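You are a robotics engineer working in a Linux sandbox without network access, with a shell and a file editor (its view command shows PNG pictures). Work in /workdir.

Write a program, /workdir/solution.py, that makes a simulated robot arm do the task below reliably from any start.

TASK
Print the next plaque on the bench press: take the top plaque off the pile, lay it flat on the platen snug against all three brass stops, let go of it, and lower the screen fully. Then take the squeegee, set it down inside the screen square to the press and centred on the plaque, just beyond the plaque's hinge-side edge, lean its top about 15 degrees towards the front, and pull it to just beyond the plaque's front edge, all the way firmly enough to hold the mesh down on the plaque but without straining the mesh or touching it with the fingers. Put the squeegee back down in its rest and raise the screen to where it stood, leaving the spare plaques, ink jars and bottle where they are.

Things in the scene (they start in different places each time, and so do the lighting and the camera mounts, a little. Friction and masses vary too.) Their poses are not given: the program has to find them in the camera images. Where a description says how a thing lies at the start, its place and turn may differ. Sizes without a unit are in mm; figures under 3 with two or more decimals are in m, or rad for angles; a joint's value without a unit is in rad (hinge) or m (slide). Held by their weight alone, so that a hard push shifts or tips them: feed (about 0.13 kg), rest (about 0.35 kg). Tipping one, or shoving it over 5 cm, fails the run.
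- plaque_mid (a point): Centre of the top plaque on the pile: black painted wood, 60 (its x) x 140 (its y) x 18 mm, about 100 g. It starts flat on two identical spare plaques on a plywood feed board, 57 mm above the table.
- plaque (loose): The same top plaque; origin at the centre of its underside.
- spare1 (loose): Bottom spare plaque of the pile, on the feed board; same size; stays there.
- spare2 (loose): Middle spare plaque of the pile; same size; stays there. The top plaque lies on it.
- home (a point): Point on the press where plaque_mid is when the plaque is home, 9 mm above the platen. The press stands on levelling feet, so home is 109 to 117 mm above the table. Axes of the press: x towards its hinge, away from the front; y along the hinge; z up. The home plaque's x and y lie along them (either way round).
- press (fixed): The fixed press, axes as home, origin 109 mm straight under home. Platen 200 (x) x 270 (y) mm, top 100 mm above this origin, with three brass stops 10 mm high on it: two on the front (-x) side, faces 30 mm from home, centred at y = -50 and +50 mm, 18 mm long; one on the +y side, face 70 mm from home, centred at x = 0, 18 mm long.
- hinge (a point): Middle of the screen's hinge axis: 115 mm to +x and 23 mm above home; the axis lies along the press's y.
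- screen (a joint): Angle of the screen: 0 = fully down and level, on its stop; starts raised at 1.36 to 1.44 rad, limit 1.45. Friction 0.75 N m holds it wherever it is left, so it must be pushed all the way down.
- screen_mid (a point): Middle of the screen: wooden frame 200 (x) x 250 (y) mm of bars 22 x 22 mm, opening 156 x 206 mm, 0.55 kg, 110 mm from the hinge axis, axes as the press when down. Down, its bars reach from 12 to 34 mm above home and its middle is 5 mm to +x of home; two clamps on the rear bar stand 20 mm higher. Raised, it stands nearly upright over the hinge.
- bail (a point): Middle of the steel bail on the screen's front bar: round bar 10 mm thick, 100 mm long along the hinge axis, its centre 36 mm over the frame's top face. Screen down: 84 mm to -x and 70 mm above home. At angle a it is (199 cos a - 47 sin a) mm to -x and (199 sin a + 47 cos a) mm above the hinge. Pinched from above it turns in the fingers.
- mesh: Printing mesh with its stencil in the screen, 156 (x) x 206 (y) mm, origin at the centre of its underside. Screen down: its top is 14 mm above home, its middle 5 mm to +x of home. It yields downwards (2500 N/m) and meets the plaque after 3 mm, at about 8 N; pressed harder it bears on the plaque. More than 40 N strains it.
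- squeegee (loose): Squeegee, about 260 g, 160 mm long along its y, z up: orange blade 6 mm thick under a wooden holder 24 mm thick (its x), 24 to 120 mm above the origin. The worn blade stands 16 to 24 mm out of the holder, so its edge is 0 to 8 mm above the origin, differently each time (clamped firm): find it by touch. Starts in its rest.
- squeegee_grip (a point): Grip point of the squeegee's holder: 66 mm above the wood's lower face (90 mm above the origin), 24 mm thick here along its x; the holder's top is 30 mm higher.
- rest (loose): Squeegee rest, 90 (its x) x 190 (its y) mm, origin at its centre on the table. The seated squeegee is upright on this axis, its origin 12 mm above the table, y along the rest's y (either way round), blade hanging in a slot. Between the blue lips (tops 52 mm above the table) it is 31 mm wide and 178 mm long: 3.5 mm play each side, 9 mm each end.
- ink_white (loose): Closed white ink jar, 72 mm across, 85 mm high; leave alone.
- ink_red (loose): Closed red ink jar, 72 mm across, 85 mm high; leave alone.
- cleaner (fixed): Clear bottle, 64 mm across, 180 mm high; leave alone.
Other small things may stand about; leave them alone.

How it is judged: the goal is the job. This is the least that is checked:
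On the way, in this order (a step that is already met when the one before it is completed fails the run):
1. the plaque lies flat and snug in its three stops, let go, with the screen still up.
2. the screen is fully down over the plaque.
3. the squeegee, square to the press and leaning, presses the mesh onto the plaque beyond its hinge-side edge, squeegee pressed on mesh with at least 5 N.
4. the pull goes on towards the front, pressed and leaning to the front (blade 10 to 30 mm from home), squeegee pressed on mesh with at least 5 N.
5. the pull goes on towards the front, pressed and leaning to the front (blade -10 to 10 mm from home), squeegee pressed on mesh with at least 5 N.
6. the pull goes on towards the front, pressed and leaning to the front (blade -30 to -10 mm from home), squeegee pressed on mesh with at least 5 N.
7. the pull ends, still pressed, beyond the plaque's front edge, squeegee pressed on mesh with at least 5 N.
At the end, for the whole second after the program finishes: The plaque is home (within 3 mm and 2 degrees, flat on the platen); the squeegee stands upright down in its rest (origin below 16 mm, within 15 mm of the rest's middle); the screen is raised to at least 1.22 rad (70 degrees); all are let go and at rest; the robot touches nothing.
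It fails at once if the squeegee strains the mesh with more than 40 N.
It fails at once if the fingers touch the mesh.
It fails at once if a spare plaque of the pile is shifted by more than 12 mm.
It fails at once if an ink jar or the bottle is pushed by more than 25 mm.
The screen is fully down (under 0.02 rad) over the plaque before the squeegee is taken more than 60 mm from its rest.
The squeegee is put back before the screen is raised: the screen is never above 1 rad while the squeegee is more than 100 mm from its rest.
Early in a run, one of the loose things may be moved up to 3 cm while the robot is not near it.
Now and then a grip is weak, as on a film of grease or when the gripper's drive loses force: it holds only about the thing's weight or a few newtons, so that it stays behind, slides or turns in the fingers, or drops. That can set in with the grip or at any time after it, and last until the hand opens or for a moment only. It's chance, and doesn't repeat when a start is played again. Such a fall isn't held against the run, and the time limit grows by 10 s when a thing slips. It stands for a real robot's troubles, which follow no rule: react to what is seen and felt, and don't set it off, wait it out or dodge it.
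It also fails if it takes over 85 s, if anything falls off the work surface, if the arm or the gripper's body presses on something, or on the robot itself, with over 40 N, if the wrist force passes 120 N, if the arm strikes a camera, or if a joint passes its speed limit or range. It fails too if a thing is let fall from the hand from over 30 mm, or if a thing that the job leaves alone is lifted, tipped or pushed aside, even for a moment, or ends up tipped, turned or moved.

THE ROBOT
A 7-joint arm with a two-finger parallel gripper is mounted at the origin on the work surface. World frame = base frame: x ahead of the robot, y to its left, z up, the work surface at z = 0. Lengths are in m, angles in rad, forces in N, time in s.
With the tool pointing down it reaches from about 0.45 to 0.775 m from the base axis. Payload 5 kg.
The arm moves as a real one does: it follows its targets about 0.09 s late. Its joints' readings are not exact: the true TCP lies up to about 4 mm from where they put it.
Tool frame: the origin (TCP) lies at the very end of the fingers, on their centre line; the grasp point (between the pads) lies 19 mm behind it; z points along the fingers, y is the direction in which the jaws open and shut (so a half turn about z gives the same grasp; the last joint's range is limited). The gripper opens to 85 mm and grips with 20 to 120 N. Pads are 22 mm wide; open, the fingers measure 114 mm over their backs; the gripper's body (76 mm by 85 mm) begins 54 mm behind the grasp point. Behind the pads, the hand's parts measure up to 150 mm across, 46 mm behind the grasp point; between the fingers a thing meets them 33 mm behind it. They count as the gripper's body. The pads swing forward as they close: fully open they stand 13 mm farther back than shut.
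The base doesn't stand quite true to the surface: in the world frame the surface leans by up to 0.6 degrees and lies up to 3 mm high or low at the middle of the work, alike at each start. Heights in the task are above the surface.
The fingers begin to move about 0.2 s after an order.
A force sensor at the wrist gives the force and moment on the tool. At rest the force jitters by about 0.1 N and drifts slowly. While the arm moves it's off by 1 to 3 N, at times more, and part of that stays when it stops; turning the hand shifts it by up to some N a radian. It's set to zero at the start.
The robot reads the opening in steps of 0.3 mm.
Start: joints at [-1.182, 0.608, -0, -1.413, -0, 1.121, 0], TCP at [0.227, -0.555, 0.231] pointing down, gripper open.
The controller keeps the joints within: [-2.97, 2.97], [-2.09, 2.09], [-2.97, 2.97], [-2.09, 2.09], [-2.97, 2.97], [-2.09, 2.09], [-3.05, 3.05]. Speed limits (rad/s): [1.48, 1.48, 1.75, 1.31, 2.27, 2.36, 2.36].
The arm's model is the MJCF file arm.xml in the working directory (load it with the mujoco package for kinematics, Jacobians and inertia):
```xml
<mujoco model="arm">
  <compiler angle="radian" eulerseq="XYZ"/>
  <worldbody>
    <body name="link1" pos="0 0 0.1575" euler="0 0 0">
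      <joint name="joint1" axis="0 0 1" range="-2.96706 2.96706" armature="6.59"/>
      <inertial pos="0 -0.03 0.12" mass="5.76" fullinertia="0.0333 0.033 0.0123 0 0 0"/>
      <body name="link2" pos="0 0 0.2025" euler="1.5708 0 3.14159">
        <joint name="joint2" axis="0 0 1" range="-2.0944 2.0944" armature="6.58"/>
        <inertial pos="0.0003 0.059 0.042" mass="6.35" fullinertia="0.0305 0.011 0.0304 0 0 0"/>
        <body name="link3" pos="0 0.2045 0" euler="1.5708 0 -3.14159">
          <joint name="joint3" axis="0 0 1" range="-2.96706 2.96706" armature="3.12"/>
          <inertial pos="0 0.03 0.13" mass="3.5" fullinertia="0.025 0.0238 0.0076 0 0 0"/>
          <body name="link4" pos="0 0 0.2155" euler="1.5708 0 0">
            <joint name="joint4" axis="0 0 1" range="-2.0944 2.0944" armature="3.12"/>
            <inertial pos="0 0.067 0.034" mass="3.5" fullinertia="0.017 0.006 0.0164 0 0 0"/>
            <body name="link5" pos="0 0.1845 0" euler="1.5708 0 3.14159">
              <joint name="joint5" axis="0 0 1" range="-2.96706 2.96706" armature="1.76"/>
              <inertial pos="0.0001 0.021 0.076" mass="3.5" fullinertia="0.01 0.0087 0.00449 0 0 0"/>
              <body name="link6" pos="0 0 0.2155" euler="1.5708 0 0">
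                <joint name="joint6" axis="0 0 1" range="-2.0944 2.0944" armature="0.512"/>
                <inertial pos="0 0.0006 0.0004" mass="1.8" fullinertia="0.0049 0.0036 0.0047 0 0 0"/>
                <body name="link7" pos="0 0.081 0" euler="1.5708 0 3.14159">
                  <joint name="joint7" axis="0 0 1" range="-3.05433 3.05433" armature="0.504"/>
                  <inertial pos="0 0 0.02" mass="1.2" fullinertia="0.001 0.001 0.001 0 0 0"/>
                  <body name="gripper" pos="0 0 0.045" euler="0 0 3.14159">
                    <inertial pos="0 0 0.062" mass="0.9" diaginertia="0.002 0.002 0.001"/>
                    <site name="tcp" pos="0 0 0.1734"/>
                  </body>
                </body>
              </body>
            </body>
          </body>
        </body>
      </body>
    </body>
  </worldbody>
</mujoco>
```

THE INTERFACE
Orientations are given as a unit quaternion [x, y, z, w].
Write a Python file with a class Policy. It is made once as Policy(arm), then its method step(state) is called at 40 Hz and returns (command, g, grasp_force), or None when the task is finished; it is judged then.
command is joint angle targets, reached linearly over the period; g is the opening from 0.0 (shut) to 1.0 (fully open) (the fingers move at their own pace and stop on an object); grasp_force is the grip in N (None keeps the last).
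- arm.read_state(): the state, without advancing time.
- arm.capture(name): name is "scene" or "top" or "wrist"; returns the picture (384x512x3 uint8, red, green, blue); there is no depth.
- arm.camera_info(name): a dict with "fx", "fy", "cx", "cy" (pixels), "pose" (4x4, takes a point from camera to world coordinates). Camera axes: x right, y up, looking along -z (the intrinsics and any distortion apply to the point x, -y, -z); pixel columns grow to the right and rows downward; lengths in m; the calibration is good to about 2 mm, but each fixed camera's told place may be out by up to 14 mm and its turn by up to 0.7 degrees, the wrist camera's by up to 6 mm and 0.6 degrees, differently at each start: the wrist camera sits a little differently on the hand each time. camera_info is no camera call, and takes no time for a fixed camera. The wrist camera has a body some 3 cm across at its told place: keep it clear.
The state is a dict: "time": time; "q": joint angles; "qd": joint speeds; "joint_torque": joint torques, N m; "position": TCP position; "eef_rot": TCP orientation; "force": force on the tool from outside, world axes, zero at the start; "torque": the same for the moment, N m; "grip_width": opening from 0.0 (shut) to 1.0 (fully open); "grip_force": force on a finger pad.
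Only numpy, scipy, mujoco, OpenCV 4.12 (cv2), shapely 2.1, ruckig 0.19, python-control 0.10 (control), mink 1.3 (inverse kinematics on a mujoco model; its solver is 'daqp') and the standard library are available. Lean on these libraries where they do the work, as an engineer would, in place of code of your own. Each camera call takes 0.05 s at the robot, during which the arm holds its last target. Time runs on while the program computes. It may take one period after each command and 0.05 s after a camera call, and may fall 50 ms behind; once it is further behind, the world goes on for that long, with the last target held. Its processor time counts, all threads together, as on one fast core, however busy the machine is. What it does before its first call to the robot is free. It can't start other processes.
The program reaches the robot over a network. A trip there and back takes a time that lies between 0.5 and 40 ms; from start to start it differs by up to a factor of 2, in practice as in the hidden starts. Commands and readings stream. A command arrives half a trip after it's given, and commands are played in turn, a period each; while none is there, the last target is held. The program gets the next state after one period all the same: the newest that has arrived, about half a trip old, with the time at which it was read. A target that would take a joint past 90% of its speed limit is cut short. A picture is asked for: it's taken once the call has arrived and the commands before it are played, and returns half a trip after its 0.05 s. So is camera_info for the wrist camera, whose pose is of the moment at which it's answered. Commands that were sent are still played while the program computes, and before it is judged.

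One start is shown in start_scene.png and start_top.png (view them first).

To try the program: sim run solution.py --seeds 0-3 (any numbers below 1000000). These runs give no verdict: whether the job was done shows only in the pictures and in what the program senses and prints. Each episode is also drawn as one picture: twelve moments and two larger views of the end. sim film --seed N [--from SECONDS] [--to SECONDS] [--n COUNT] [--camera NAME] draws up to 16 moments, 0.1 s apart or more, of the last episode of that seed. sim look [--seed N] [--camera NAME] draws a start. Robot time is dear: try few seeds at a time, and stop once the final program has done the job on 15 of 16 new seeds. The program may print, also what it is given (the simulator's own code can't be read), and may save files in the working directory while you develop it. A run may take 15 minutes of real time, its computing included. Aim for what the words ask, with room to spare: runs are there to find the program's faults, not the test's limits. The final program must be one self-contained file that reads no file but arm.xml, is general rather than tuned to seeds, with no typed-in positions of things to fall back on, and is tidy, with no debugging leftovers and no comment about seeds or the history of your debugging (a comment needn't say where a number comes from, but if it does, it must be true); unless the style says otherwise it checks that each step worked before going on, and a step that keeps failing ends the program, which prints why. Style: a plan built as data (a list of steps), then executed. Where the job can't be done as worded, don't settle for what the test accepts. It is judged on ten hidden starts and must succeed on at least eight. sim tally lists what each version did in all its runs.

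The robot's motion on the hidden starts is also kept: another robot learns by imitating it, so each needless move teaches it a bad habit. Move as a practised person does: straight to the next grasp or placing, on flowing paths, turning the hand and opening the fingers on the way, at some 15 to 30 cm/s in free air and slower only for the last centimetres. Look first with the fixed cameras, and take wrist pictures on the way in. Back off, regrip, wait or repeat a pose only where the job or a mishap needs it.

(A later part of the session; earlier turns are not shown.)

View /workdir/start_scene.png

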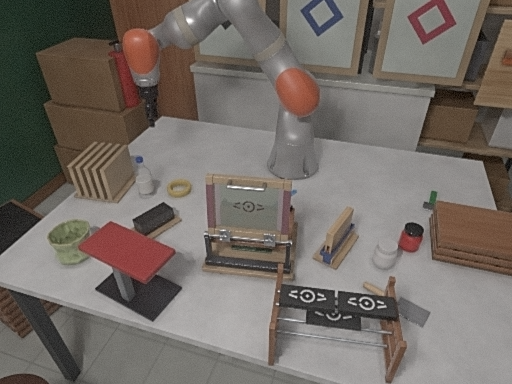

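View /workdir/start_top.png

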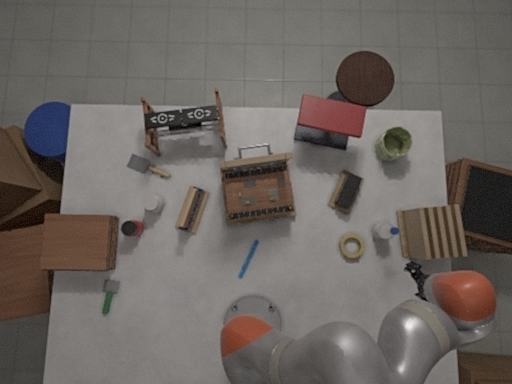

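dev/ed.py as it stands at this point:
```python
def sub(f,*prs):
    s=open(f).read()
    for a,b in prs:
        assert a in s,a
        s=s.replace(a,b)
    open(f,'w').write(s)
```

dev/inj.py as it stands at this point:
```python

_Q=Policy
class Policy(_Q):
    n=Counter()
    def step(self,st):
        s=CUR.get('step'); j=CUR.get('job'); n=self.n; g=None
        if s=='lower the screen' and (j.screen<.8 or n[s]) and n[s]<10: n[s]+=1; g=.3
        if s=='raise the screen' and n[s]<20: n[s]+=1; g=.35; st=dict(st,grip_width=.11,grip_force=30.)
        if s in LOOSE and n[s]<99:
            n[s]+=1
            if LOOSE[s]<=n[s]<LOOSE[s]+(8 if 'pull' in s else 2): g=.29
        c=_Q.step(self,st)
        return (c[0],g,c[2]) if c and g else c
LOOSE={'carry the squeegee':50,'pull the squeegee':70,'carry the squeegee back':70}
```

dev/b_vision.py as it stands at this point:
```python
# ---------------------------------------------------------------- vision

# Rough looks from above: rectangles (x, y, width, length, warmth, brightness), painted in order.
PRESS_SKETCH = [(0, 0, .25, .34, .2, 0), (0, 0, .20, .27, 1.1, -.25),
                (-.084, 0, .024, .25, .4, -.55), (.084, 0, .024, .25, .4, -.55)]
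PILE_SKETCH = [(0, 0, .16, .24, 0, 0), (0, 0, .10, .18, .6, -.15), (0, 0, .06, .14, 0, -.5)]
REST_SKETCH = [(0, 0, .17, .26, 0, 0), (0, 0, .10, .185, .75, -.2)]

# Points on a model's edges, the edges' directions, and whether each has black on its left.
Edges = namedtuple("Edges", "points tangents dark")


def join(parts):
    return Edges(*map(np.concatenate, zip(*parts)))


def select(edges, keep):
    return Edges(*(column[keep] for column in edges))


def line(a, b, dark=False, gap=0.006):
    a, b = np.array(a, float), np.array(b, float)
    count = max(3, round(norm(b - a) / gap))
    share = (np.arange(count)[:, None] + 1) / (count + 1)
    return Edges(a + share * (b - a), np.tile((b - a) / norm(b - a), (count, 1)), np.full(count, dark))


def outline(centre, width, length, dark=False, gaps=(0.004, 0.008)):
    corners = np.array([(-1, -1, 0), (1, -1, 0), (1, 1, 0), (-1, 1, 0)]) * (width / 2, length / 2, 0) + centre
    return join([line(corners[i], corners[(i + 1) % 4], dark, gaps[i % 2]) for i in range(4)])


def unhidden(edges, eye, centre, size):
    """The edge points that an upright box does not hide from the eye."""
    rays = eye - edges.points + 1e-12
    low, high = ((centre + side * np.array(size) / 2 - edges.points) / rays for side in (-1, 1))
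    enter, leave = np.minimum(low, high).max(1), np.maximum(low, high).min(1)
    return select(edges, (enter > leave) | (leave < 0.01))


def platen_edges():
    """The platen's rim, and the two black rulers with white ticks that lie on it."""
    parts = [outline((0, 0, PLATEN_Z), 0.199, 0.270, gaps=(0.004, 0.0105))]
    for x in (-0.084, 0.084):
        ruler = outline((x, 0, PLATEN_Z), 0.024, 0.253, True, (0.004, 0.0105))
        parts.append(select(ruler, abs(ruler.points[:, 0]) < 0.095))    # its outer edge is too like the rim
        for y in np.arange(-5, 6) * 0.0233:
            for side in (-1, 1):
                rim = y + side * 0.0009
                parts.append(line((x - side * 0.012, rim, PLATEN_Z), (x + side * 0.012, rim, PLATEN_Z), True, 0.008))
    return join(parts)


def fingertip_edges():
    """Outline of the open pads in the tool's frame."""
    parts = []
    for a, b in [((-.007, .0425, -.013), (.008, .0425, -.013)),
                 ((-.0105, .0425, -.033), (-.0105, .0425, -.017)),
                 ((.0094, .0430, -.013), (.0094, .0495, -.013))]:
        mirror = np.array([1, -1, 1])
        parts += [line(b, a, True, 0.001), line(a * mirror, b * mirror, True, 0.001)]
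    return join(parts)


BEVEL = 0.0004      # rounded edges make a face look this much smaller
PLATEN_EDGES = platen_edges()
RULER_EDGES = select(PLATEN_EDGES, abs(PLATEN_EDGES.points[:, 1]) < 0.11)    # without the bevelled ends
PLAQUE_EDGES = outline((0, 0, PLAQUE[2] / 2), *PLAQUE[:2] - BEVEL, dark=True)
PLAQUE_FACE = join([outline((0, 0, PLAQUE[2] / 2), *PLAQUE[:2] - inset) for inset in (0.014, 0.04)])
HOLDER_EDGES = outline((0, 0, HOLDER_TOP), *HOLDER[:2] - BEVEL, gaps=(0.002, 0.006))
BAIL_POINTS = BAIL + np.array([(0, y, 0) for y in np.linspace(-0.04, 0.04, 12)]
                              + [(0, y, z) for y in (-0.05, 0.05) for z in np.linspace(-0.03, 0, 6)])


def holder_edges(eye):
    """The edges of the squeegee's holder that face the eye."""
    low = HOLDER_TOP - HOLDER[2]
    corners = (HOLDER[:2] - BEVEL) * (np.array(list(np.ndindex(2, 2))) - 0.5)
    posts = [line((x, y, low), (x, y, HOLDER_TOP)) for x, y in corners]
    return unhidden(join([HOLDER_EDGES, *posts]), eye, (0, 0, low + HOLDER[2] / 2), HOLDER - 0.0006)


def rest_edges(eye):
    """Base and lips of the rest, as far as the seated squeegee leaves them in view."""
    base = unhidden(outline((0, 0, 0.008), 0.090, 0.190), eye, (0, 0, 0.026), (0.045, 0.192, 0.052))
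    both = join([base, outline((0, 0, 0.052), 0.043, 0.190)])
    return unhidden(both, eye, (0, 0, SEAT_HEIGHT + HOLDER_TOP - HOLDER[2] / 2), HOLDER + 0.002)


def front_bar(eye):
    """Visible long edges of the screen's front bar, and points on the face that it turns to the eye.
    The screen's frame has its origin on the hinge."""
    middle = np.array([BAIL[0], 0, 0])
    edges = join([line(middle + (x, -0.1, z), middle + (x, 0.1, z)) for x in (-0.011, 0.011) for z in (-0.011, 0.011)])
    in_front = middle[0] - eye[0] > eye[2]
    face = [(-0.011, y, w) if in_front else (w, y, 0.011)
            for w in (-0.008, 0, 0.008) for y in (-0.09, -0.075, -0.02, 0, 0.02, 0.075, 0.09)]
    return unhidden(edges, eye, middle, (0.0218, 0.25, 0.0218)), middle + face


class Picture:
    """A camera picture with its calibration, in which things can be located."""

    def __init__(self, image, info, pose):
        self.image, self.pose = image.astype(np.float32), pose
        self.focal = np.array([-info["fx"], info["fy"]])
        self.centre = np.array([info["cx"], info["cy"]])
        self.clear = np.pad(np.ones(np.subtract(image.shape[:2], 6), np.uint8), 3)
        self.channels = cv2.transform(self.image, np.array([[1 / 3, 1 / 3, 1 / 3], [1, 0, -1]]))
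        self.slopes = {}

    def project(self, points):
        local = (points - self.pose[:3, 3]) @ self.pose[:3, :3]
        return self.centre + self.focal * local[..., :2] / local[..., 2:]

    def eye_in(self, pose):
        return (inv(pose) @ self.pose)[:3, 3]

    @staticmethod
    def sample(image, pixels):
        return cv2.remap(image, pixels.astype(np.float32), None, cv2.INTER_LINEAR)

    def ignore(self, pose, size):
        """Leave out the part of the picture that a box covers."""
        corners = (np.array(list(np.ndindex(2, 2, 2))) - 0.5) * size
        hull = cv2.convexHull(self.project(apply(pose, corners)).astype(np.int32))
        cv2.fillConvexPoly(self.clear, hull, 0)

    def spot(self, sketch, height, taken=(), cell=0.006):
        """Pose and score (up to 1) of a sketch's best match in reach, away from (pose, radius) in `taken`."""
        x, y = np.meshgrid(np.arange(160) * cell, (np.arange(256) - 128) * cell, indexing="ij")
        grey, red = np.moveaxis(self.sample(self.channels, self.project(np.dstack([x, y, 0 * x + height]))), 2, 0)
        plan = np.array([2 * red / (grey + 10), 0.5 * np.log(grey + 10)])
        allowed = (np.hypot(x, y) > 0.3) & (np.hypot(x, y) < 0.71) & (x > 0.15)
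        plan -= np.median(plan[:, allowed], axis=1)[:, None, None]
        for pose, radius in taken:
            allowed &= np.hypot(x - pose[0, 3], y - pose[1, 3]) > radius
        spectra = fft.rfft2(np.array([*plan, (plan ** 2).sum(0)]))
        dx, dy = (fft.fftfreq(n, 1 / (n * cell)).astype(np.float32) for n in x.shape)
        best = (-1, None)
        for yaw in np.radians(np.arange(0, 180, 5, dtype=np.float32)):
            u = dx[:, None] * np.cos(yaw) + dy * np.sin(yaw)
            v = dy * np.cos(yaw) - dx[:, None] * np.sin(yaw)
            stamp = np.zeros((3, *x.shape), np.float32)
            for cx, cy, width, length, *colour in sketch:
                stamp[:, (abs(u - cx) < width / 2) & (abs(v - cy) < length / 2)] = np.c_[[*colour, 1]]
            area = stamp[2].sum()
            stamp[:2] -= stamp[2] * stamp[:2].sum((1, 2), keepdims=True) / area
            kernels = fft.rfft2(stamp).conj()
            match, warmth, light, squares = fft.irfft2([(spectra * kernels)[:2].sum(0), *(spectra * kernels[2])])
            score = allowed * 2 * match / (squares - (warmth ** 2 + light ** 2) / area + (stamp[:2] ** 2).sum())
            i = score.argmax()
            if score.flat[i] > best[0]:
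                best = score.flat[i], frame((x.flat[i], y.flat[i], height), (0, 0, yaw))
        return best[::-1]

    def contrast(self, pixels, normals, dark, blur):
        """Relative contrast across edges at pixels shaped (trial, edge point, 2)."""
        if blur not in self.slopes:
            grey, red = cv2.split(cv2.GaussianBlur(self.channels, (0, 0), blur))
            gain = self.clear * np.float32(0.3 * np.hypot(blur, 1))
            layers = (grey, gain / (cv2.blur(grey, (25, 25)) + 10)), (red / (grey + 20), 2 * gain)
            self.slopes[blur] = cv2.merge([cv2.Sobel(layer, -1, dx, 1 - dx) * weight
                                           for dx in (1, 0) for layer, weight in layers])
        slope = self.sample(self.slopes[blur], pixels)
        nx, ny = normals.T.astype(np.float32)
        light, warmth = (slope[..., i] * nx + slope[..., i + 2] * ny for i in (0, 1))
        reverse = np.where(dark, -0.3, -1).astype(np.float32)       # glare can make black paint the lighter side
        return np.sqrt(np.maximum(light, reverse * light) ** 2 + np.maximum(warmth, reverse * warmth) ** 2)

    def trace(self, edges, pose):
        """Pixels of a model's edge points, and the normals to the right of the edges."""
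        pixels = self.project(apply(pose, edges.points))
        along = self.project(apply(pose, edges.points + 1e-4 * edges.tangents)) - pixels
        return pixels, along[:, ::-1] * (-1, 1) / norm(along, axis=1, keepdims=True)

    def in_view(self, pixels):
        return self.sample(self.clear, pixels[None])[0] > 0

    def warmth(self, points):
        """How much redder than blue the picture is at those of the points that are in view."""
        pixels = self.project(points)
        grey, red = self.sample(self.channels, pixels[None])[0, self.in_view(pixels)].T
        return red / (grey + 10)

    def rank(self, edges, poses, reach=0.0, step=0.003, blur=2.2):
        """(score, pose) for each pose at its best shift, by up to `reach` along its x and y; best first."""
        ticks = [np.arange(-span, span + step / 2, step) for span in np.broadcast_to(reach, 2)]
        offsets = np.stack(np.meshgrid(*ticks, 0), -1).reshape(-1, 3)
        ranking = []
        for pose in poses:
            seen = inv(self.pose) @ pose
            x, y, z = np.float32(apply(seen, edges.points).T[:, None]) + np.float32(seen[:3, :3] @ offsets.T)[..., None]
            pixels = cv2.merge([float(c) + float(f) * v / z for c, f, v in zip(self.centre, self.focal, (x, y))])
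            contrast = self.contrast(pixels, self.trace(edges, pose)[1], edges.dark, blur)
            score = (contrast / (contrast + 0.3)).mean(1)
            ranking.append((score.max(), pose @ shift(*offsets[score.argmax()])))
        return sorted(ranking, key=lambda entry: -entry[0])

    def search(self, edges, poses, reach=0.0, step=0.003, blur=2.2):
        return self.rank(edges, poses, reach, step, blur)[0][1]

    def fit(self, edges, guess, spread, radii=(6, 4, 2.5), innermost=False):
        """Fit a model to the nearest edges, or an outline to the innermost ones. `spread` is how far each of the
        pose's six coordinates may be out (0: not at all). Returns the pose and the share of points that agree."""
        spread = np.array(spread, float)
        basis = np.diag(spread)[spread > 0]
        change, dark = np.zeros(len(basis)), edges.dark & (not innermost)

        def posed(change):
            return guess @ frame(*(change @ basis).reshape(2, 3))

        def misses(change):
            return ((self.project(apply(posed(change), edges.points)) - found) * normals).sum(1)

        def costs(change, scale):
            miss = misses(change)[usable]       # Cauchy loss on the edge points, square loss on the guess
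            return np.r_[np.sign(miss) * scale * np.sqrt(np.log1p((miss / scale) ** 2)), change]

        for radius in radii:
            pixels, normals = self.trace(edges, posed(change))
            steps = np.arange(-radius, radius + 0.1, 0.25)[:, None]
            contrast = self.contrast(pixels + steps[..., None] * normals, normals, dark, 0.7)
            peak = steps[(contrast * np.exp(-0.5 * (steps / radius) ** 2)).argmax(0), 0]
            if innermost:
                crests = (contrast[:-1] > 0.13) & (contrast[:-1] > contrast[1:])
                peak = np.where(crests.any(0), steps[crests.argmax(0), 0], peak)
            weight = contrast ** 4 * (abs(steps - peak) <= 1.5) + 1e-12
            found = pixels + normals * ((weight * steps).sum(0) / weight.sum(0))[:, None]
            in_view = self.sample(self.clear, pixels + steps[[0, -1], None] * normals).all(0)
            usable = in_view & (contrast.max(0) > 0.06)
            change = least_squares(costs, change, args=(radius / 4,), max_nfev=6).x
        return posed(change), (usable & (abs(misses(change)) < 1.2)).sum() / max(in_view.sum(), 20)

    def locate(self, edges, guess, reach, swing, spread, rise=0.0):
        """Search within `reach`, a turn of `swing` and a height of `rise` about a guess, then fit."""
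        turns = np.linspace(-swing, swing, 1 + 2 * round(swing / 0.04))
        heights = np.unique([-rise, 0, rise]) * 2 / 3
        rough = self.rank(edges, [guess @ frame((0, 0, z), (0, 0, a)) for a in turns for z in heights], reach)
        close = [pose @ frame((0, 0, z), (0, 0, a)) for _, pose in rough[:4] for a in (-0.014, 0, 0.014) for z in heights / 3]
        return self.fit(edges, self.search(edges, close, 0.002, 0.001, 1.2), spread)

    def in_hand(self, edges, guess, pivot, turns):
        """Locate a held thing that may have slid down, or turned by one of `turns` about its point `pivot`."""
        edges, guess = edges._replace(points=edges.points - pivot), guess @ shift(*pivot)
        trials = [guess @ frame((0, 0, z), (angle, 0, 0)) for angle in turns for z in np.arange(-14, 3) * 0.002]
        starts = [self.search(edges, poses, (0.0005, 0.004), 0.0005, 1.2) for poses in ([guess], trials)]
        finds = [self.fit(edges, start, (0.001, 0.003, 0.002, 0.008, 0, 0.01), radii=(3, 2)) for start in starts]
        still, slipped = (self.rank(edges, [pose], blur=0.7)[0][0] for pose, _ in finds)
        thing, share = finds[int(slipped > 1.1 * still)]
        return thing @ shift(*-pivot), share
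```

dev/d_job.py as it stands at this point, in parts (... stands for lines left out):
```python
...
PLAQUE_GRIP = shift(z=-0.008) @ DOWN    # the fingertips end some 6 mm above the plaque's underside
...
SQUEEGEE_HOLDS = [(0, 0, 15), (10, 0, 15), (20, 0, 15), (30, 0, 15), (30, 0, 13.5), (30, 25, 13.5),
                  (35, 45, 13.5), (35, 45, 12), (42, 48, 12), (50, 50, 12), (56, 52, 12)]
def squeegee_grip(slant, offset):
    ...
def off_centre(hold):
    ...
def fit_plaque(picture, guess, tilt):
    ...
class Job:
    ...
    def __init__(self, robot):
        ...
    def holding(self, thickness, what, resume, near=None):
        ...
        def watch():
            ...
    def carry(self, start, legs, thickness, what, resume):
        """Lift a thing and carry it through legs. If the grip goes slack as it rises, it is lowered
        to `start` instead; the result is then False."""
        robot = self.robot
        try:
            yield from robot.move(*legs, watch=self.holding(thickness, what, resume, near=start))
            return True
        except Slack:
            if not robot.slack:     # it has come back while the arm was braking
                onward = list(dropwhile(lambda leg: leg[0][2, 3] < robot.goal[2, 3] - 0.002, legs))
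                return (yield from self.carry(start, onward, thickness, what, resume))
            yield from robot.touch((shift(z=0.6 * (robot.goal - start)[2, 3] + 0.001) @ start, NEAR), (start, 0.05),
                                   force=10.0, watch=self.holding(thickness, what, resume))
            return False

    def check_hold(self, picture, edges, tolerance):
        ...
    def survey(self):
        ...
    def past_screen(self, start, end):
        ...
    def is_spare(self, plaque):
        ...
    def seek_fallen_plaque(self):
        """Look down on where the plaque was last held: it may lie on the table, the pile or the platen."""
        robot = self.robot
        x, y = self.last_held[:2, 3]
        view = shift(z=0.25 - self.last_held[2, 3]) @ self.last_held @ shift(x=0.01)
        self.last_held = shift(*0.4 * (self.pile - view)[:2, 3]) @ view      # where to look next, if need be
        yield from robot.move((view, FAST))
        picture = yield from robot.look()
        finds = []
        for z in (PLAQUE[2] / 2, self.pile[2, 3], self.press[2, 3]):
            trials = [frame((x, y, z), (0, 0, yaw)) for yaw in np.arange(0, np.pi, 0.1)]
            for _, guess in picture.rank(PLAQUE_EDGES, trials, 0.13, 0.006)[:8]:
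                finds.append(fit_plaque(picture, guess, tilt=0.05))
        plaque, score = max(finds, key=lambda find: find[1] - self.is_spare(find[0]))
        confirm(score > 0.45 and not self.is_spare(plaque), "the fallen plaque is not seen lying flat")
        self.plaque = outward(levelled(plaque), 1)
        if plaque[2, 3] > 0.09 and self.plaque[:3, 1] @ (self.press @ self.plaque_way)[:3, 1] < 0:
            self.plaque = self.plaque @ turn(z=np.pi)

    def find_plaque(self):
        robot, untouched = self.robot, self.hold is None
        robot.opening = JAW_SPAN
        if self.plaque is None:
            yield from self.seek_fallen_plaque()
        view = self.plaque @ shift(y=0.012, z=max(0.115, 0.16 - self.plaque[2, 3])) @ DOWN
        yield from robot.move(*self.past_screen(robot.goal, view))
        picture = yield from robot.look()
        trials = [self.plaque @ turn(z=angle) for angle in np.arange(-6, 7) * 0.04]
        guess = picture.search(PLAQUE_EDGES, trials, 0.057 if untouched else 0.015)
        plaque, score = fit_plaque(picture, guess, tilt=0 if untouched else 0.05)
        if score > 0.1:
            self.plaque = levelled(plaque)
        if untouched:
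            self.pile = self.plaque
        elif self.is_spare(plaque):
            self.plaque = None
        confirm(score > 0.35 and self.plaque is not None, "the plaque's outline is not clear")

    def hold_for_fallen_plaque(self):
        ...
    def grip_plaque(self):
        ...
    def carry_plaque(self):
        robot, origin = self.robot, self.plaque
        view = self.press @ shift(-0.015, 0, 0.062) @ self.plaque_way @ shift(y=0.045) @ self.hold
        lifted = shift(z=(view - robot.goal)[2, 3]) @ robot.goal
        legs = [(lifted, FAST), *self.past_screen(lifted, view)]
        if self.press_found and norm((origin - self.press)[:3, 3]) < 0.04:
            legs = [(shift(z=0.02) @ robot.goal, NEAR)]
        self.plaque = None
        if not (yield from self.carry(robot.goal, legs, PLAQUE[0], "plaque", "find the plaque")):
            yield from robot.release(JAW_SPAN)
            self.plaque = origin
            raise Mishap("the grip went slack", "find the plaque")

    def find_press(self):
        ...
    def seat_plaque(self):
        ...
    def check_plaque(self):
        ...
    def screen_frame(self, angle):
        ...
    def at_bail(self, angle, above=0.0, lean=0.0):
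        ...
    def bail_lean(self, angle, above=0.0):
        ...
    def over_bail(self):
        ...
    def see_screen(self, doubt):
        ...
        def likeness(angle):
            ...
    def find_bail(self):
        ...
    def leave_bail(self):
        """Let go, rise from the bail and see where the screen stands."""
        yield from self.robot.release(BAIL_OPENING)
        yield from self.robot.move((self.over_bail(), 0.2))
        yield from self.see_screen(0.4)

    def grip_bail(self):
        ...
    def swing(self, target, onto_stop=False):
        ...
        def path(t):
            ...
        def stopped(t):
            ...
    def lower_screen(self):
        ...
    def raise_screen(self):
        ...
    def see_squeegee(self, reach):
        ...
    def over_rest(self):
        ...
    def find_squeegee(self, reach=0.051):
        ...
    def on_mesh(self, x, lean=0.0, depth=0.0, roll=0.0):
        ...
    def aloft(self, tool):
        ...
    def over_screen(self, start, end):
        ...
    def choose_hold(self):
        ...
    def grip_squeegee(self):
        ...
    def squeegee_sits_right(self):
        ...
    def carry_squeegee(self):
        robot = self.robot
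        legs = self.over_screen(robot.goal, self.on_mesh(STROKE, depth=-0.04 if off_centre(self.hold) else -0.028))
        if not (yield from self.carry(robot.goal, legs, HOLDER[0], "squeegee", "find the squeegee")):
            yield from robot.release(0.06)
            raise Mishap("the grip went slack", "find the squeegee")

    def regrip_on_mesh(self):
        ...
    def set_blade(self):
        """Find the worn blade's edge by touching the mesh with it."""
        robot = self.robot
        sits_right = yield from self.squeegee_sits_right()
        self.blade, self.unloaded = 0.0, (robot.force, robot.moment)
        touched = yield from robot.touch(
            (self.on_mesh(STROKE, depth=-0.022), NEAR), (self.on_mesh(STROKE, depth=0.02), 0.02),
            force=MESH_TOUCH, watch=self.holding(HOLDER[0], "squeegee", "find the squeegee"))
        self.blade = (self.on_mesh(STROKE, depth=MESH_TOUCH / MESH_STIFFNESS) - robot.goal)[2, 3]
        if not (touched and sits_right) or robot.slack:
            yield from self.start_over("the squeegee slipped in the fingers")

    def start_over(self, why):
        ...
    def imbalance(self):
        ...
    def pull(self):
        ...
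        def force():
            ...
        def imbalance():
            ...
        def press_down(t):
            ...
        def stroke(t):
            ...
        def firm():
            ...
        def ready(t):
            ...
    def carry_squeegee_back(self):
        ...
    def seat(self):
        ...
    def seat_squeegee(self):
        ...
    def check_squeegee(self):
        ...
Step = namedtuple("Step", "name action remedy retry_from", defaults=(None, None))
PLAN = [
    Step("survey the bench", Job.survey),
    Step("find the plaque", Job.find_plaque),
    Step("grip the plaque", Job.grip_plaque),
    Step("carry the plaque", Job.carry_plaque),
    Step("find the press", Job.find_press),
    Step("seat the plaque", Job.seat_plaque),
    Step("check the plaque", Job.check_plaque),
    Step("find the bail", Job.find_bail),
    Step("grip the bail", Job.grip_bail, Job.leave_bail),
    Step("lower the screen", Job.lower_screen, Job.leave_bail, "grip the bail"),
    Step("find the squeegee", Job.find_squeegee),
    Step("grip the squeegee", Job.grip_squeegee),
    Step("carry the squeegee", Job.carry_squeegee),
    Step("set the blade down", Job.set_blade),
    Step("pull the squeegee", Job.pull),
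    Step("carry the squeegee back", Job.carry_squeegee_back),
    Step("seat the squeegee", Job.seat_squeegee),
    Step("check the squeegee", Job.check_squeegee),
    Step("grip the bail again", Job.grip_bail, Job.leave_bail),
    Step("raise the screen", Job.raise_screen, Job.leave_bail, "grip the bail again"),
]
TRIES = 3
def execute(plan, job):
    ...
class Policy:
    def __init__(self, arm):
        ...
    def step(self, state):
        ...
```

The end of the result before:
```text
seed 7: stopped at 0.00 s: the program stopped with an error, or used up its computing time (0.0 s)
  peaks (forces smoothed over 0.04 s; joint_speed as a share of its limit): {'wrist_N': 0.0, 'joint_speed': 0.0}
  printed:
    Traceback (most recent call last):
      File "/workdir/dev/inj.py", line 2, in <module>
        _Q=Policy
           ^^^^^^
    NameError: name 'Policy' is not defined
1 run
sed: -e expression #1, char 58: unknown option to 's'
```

```bash
cd /workdir; cat > dev/build.sh <<'E'
cd /workdir; cat dev/a_head.py dev/b_vision.py dev/c_motion.py dev/d_job.py > solution.py
cat solution.py dev/log_tail.py | sed 's/^        self.screen = angles.scores.argmax.*/&; print("   screen", self.screen.round(3), scores.max().round(2), scores[abs(angles-self.screen)>.03].max().round(2))/' > dev/logged.py
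E
sh dev/build.sh; (cat dev/logged.py dev/inj_tail.py; echo "LOOSE={'carry the squeegee':50,'pull the squeegee':70,'carry the squeegee back':70}") > dev/inj.py; sim run dev/inj.py --seeds 7 | grep -v '  fit n=\(64\|356\|196\)'
```

```text
seed 7: ran (59.19 s, 1.25 s of it while the program computed)
  peaks (forces smoothed over 0.04 s; joint_speed as a share of its limit): {'wrist_N': 68.26, 'joint_speed': 0.74}
  printed:
    0.00 survey the bench w=84.9 scr=1.400
       fit n=76 [-1.8 -0.7 -4. ] [ 0.    0.   -0.29] q=1.00
    log data/logs/24_f3.pkl
    0.38 find the plaque w=84.9 scr=1.400
       plaque [ 509.5 -239.2   52.7] [ -0.    -0.   -91.86] 0.84
    2.52 grip the plaque w=84.9 scr=1.400
    4.03 carry the plaque w=58.8 scr=1.400
    Trying again to carry the plaque: the plaque slipped from the fingers.
    4.58 find the plaque w=27.5 scr=1.400
       plaque [ 498.  -237.2   39.7] [-6.95 -6.43 88.38] 0.68
       plaque [ 497.7 -237.3   38.6] [-6.89 -6.03 88.64] 0.66
       plaque [ 491.3 -237.7   25.7] [-8.3  -6.09 89.36] 0.44
       plaque [ 507.4 -237.1   49. ] [ 1.77  1.31 88.24] 0.82
       plaque [ 548.3 -198.6   42.4] [ -1.94  -3.12 179.19] 0.29
       plaque [ 507.8 -237.2   51.3] [ 0.4   0.36 88.22] 0.83
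       plaque [ 507.7 -237.1   50.6] [ 0.64  0.79 88.3 ] 0.83
       plaque [ 507.8 -237.1   50.7] [ 0.62  0.78 88.3 ] 0.83
       plaque [ 507.8 -237.2   51. ] [ 0.38  0.57 88.28] 0.83
       plaque [ 507.9 -237.3   51.5] [ 0.08  0.47 88.26] 0.85
       plaque [ 507.9 -237.2   51.5] [ 0.18  0.25 88.13] 0.83
       plaque [ 507.9 -237.2   51.5] [ 0.44  0.04 88.01] 0.83
       plaque [ 507.8 -237.4   51.1] [ 0.01  1.12 88.7 ] 0.83
       plaque [ 508.2 -240.5   80.9] [-13.28  17.92  87.68] 0.54
       plaque [ 525.6 -242.6   90.4] [ 0.16  0.84 88.42] 0.43
       plaque [ 508.1 -240.5   80.8] [-12.55  18.23  88.1 ] 0.52
       plaque [ 510.5 -244.9  101.4] [-2.85 -3.36 89.9 ] 0.34
       plaque [ 491.3 -198.3   83.1] [  7.4   19.2  174.46] 0.25
       plaque [ 488.  -198.6   77.5] [ -1.12  11.01 172.3 ] 0.36
       plaque [ 525.5 -242.5   89.7] [ 0.57  1.07 88.3 ] 0.44
       plaque [ 508.9 -238.    50.8] [ -0.86   1.3  -91.76] 0.88
    7.50 grip the plaque w=84.9 scr=1.400
    8.97 carry the plaque w=59.1 scr=1.400
    11.80 find the press w=58.5 scr=1.400
    11.92 seat the plaque w=58.5 scr=1.400
       touch True t=13.71 in press [ 5.  -3.  -2.1] F=[-0.3  0.5  2.5]
       touch True t=14.41 in press [-0.7 -3.  -1.3] F=[ 6.8 -1.5 -0.8]
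       touch True t=14.78 in press [-0.5 -1.  -1.4] F=[ 0.1 -6.3  0.3]
    15.08 check the plaque w=69.1 scr=1.400
    16.05 find the bail w=76.1 scr=1.400
       screen 1.405 0.49 0.17
    17.79 grip the bail w=30.1 scr=1.405
    18.99 lower the screen w=9.1 scr=1.405
    Trying again to lower the screen: the bail slipped.
       screen 0.544 0.51 0.23
    21.43 grip the bail w=30.1 scr=0.544
    22.61 lower the screen w=8.8 scr=0.544
    24.41 find the squeegee w=19.6 scr=0.000
       fit n=105 [458.8 327.   -1.9] [ -0.   -0.  -98.5] q=0.97
       fit n=78 [463.  325.1  13. ] [ -0.   -0.  -99.3] q=0.79
    26.37 grip the squeegee w=60.0 scr=0.000
    28.08 carry the squeegee w=22.2 scr=0.000
    30.63 set the blade down w=21.7 scr=0.000
       fit n=78 [596.5  45.3 256. ] [  0.05   0.18 173.11] q=1.00
       fit n=78 [596.4  45.4 256.3] [  0.04   0.04 173.13] q=1.00
       touch True t=31.65 in press [ 41.    0.  114.9] F=[-0.1  0.8  2.2]
    31.65 pull the squeegee w=21.7 scr=0.000 hold [ 0. -0. 90.] [0. 0. 0.] lean 15.0 blade -12.5
       fit n=78 [544.9  48.  122.9] [  0.    0.  173.3] q=0.88
    Trying again to pull the squeegee: the squeegee slipped in the fingers.
    36.84 set the blade down w=22.5 scr=0.000
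       fit n=78 [595.7  45.  251.2] [  0.02   0.09 173.24] q=0.94
       fit n=78 [595.6  45.  251.5] [  0.02  -0.02 173.24] q=0.94
       touch True t=38.38 in press [ 41.   -0.  103.1] F=[-1.  -0.4  3.3]
    38.38 pull the squeegee w=22.5 scr=0.000 hold [ 0. -0. 90.] [0. 0. 0.] lean 15.0 blade -0.7
    41.38 carry the squeegee back w=22.5 scr=0.000
    44.23 seat the squeegee w=22.2 scr=0.000
       touch True t=44.98 in press [-128.8  260.2   28.5] F=[ 4.1 -1.  15.1]
    Trying again to seat the squeegee: it caught on its rest.
    45.63 seat the squeegee w=22.2 scr=0.000
       touch True t=47.98 in press [-122.   259.8   -8.2] F=[-2.1  0.2  3.7]
    48.28 check the squeegee w=33.1 scr=0.000
       fit n=126 [458.6 326.5  -2. ] [ -0.    -0.   -98.58] q=0.94
       fit n=78 [456.8 327.3  11.9] [ -0.    -0.   -99.16] q=0.95
    49.44 grip the bail again w=60.0 scr=0.000
    51.84 raise the screen w=9.1 scr=0.000
    Trying again to raise the screen: the bail slipped.
       screen 0.045 0.38 0.36
    53.31 grip the bail again w=30.1 scr=0.045
    54.86 raise the screen w=8.8 scr=0.045
       screen 1.405 0.5 0.15
    The plaque is printed.
seed 7 drawn, picture: /workdir/pics/film_39_7.png
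1 run
```

```bash
cd /workdir; python dev/show.py 24
```

View /workdir/pics/m.png

View /workdir/pics/w.png

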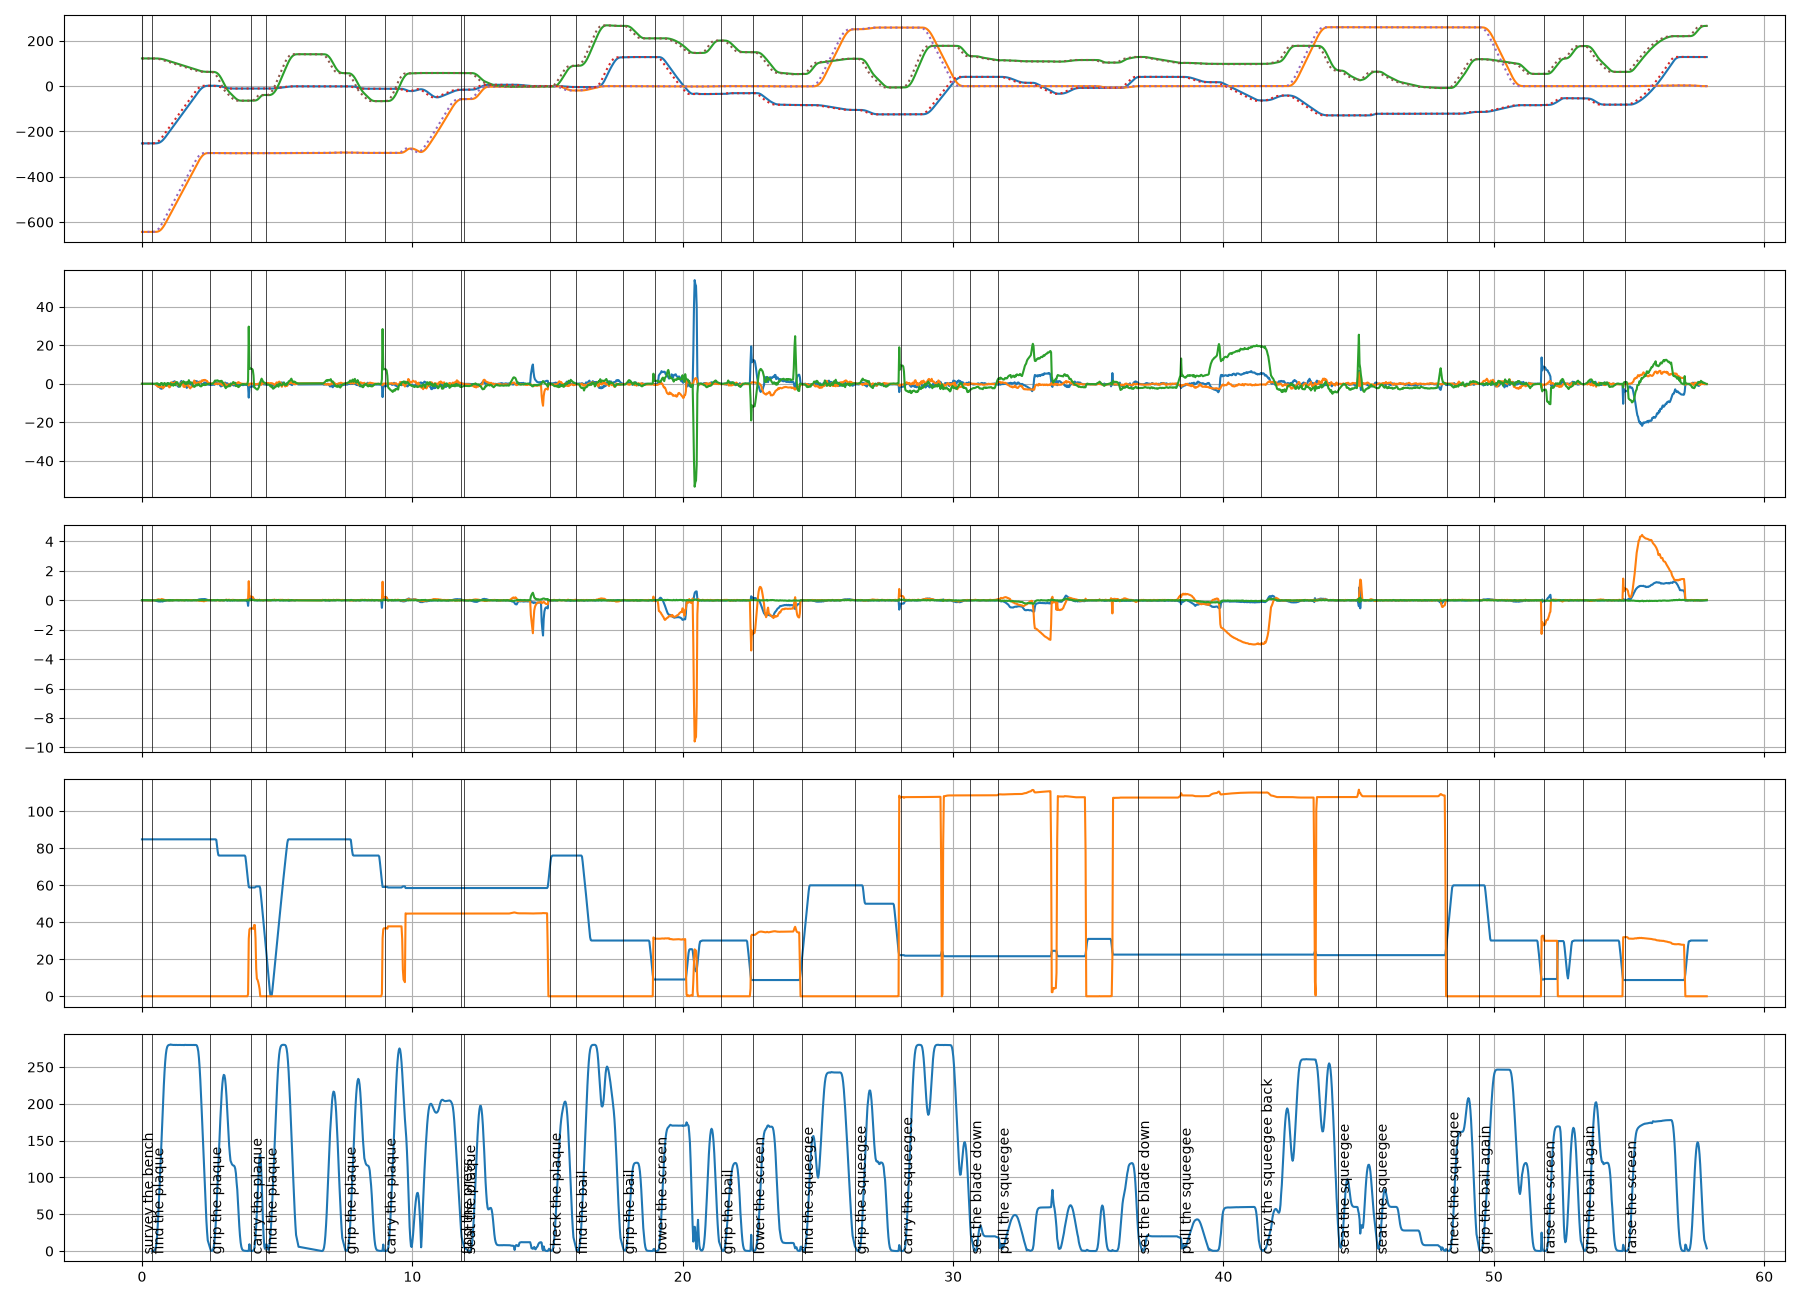

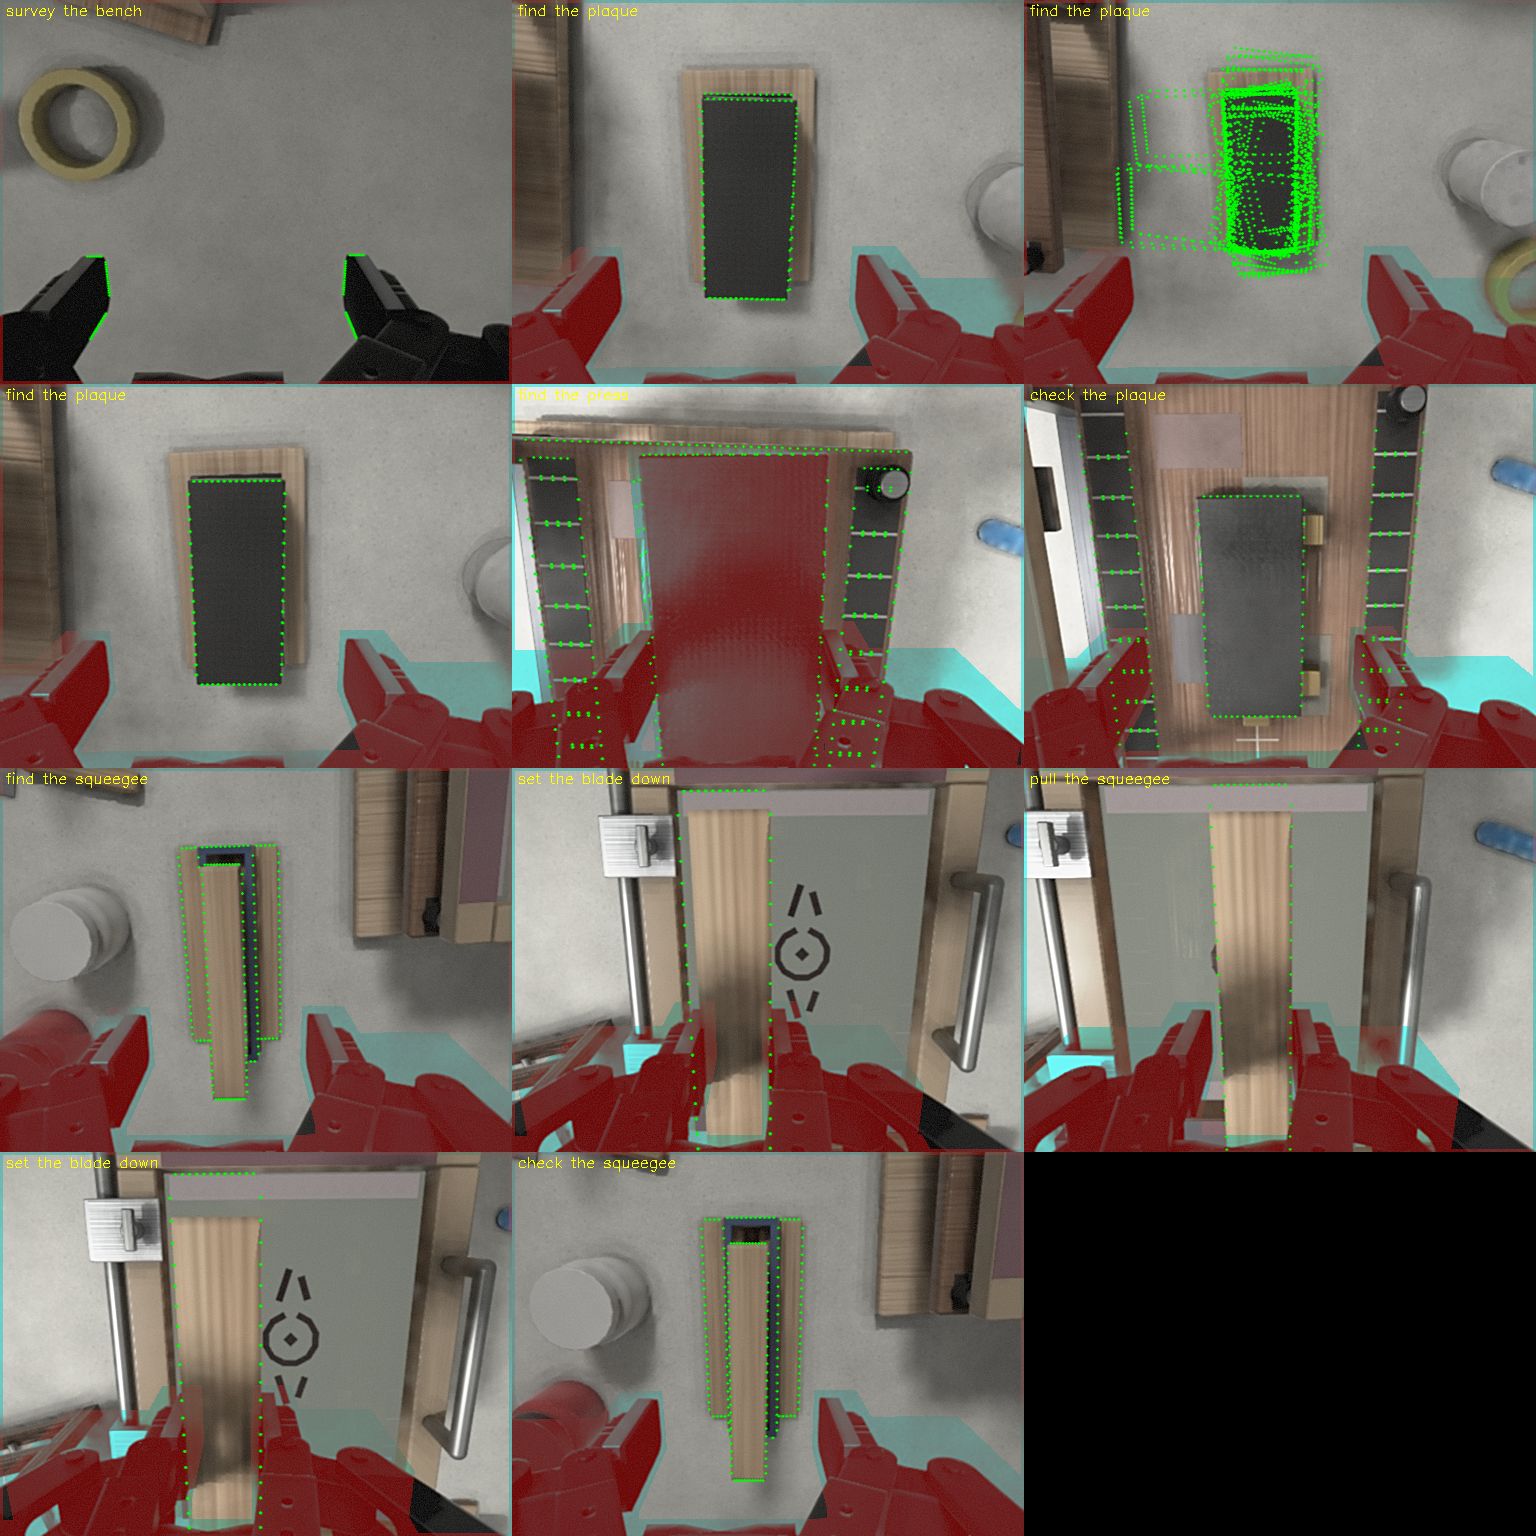

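```bash
cd /workdir; python - <<'E'
import sys; sys.path.insert(0,'dev')
from ed import sub
sub('dev/b_vision.py',("    return unhidden(join([HOLDER_EDGES, *posts])","    top = Edges(HOLDER_EDGES.points, -HOLDER_EDGES.tangents, ~HOLDER_EDGES.dark)     # lighter and warmer inside\n    return unhidden(join([top, *posts])"),
("whether each has black on its left","whether each is darker and greyer on its left"),
("""    face = [(-0.011, y, w) if in_front else (w, y, 0.011)
            for w in (-0.008, 0, 0.008) for y in (-0.09, -0.075, -0.02, 0, 0.02, 0.075, 0.09)]
""","""    along = np.linspace(-0.09, 0.09, 8) if in_front else np.sign(eye[1]) * np.linspace(0.06, 0.09, 5)   # beside the bail
    face = [(-0.011, y, w) if in_front else (w, y, 0.011) for w in (-0.008, 0, 0.008) for y in along]
"""))
sub('dev/d_job.py',("if self.plaque is None:\n","if self.plaque is None or not untouched and norm((self.last_held - self.plaque)[:3, 3]) > 0.05:\n"),
("robot, origin = self.robot, self.plaque\n","robot = self.robot\n"),("norm((origin - self.press)","norm((self.plaque - self.press)"),("        self.plaque = None\n        if not (yield from self.carry","        if not (yield from self.carry"),("            self.plaque = origin\n",""),
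("if not (touched and sits_right) or robot.slack:","if not (touched and sits_right and abs(self.blade - 0.002) < 0.011) or robot.slack:"),
("self.see_screen(0.4)","self.see_screen(0.35)"))
E
cat >> dev/log_tail.py <<'E'
_look=Robot.look
def look(self):
    p=yield from _look(self)
    if 'bail' in CUR['step'] or 'screen' in CUR['step']: LOG['pics'].append((CUR['step'],p.image.astype('u1'),p.pose,p.clear,None,CUR['job'].screen,None,0,[],self.tool))
    return p
Robot.look=look
E
sh dev/build.sh; sed -i 's/P.ignore(tool @ shift(z=-0.094).*/P.ignore(tool @ shift(z=-0.085), (0.029, 0.080, 0.020))/; s/or name not in(.find the press.,/or name not in(/' dev/t8.py; python dev/t8.py 2 4 6 9 10 12
cat > dev/inj2_tail.py <<'E'

TRIES=5
PLAN[:]=PLAN[:10]+[_wrap(Step('leave the bail',Job.leave_bail))]+PLAN[-2:]
_Q=Policy
class Policy(_Q):
    n=Counter()
    def step(self,st):
        s=CUR.get('step'); j=CUR.get('job'); n=self.n; g=None
        for a in (0,.25,.8):
            if s=='raise the screen' and j.screen>=a and n[a]<14 and (a==0 or n['k']>={.25:2,.8:3}[a]): n[a]+=1; g=.35; st=dict(st,grip_width=.11,grip_force=30.)
        if s!=CUR.get('last') and s=='raise the screen': n['k']+=1
        CUR['last']=s
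        c=_Q.step(self,st)
        return (c[0],g,c[2]) if c and g else c
E
cat dev/logged.py dev/inj2_tail.py > dev/inj.py; sim run dev/inj.py --seeds 10 | grep -v '  fit n=' | tail -32
```

```text
2  set the blad    0.6  -1.2  -0.1 q1.00 0.04s |   0.2   0.1  -0.2 q1.00 |   1.0  -1.9   0.1 q1.00 |  -0.5  14.9  -0.1 q0.96
2  seat the squ    1.0   2.6   0.1 q1.00 0.03s |   0.7   4.3   0.0 q1.00 |   0.2   5.7  -0.2 q1.00 |   1.0   3.3   0.1 q1.00
4  set the blad   -0.7  -2.8  -0.1 q1.00 0.03s |  -0.5  -3.2   0.0 q1.00 |  -0.4  -3.4   0.0 q1.00 |   3.3  16.4   0.1 q0.89
4  set the blad   -0.8  -2.7  -0.1 q1.00 0.02s |  -1.2   0.0  -0.2 q1.00 |  -0.4  -3.4   0.0 q1.00 |  -0.5  -3.3   0.0 q1.00
4  set the blad    0.1   0.8   0.1 q1.00 0.02s |  -0.4   1.6  -0.1 q1.00 |   0.1   0.8   0.1 q1.00 |   0.0   1.0   0.0 q1.00
4  seat the squ    0.3   1.5   0.1 q0.97 0.03s |  -0.1   3.2  -0.1 q0.97 |  -0.7   6.6  -0.2 q0.93 |   0.2   2.0   0.1 q0.97
6  set the blad    2.6   2.5   2.3 q0.73 0.14s |   4.8   3.0   3.4 q0.65 |   3.9   2.8   3.2 q0.65 |   2.0   2.4   2.2 q0.76
6  pull the squ    4.6   2.4   2.0 q0.72 0.15s |   6.9   4.7   4.3 q0.74 |   4.8   2.0   2.2 q0.71 |   8.0   5.1   4.8 q0.83
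6  set the blad    6.1  -2.0   2.1 q0.77 0.15s |  11.1   4.2   6.3 q0.77 |  11.3   4.8   6.8 q0.70 |  11.1   4.2   6.3 q0.78
6  seat the squ   41.3 -35.7  21.3 q0.80 0.13s |   3.0 -10.7  -0.1 q0.89 |   3.5 -10.2   0.2 q0.91 |   3.0 -10.7  -0.1 q0.89
9  set the blad   -0.1  -0.6  -0.1 q0.97 0.14s |  -7.9   0.3  -5.8 q0.81 |  -2.9   0.4  -3.4 q0.97 | -13.3   0.8  -9.1 q0.59
9  seat the squ   -0.2   0.0  -0.1 q0.95 0.13s |  -4.0   1.7  -3.7 q1.00 |  -3.2   1.4  -3.7 q1.00 |  -4.5   1.6  -4.1 q1.00
10 set the blad   -2.6  -1.8  -0.1 q1.00 0.02s |  -3.1  -0.2  -0.3 q1.00 |   0.3  13.3   0.2 q0.97 |  -0.2  13.9  -0.0 q0.97
10 seat the squ   -2.7   1.0   0.0 q1.00 0.02s |  -3.2   1.8  -0.2 q1.00 |  -2.9   1.4  -0.1 q1.00 |  -3.0   1.5  -0.1 q1.00
12 set the blad  -12.3  -6.4  -9.1 q0.94 0.12s | -12.6  -6.1  -9.2 q0.94 | -12.3  -6.3  -9.0 q0.92 | -11.7  -6.9  -7.9 q0.94
12 set the blad  -12.0  -6.6  -9.2 q0.92 0.12s | -12.5  -6.2  -9.1 q0.94 | -11.5  -7.1  -8.5 q0.96 | -12.2  -6.4  -9.4 q0.92
12 set the blad   -8.0  -3.8  -6.9 q0.94 0.13s |  -7.2  -4.5  -6.7 q0.96 |  -2.5  -7.7  -2.1 q1.00 |  -4.2  -6.9  -5.0 q0.96
12 seat the squ  -13.8   0.8  -5.6 q0.98 0.13s | -16.1   2.7  -8.6 q0.78 | -20.3   6.9 -12.2 q0.83 | -19.4   5.7 -10.0 q0.81
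12 seat the squ  -14.6   1.5  -5.6 q0.85 0.14s | -16.9   3.5  -9.8 q0.77 | -19.0   5.5 -10.4 q0.77 | -24.2  10.8 -13.3 q0.71
12 seat the squ  -14.6   1.5  -5.6 q0.88 0.14s | -17.0   3.5  -9.3 q0.77 | -20.7   7.1 -10.9 q0.77 | -21.4   7.7 -11.1 q0.75
    2.28 grip the plaque w=84.9 scr=1.400
    3.78 carry the plaque w=59.1 scr=1.400
    6.13 find the press w=58.5 scr=1.400
    6.25 seat the plaque w=58.5 scr=1.400
       touch True t=7.96 in press [ 5.  -4.3 -3.3] F=[-0.3  0.5  1.9]
       touch True t=8.71 in press [-1.4 -4.3 -2.6] F=[ 5.2 -0.6 -1.1]
       touch True t=9.16 in press [-1.3 -1.6 -2.6] F=[-0.9 -8.7  0.2]
    9.46 check the plaque w=69.1 scr=1.400
    10.43 find the bail w=76.1 scr=1.400
       screen 1.415 0.61 0.16
    12.19 grip the bail w=30.1 scr=1.415
    13.39 lower the screen w=9.1 scr=1.415
    16.39 leave the bail w=19.9 scr=0.000
       screen -0.01 0.71 0.62
    17.26 grip the bail again w=30.1 scr=-0.010
    18.48 raise the screen w=9.1 scr=-0.010
    Trying again to raise the screen: the bail slipped.
       screen 0.075 0.54 0.48
    19.90 grip the bail again w=30.1 scr=0.075
    21.40 raise the screen w=9.1 scr=0.075
    Trying again to raise the screen: the bail slipped.
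       screen 0.548 0.62 0.3
    23.04 grip the bail again w=30.1 scr=0.548
    24.34 raise the screen w=9.1 scr=0.548
    Trying again to raise the screen: the bail slipped.
       screen 1.159 0.63 0.15
    26.08 grip the bail again w=30.1 scr=1.159
    27.28 raise the screen w=9.1 scr=1.159
       screen 1.415 0.59 0.12
    The plaque is printed.
seed 10 drawn, picture: /workdir/pics/film_40_10.png
1 run
```

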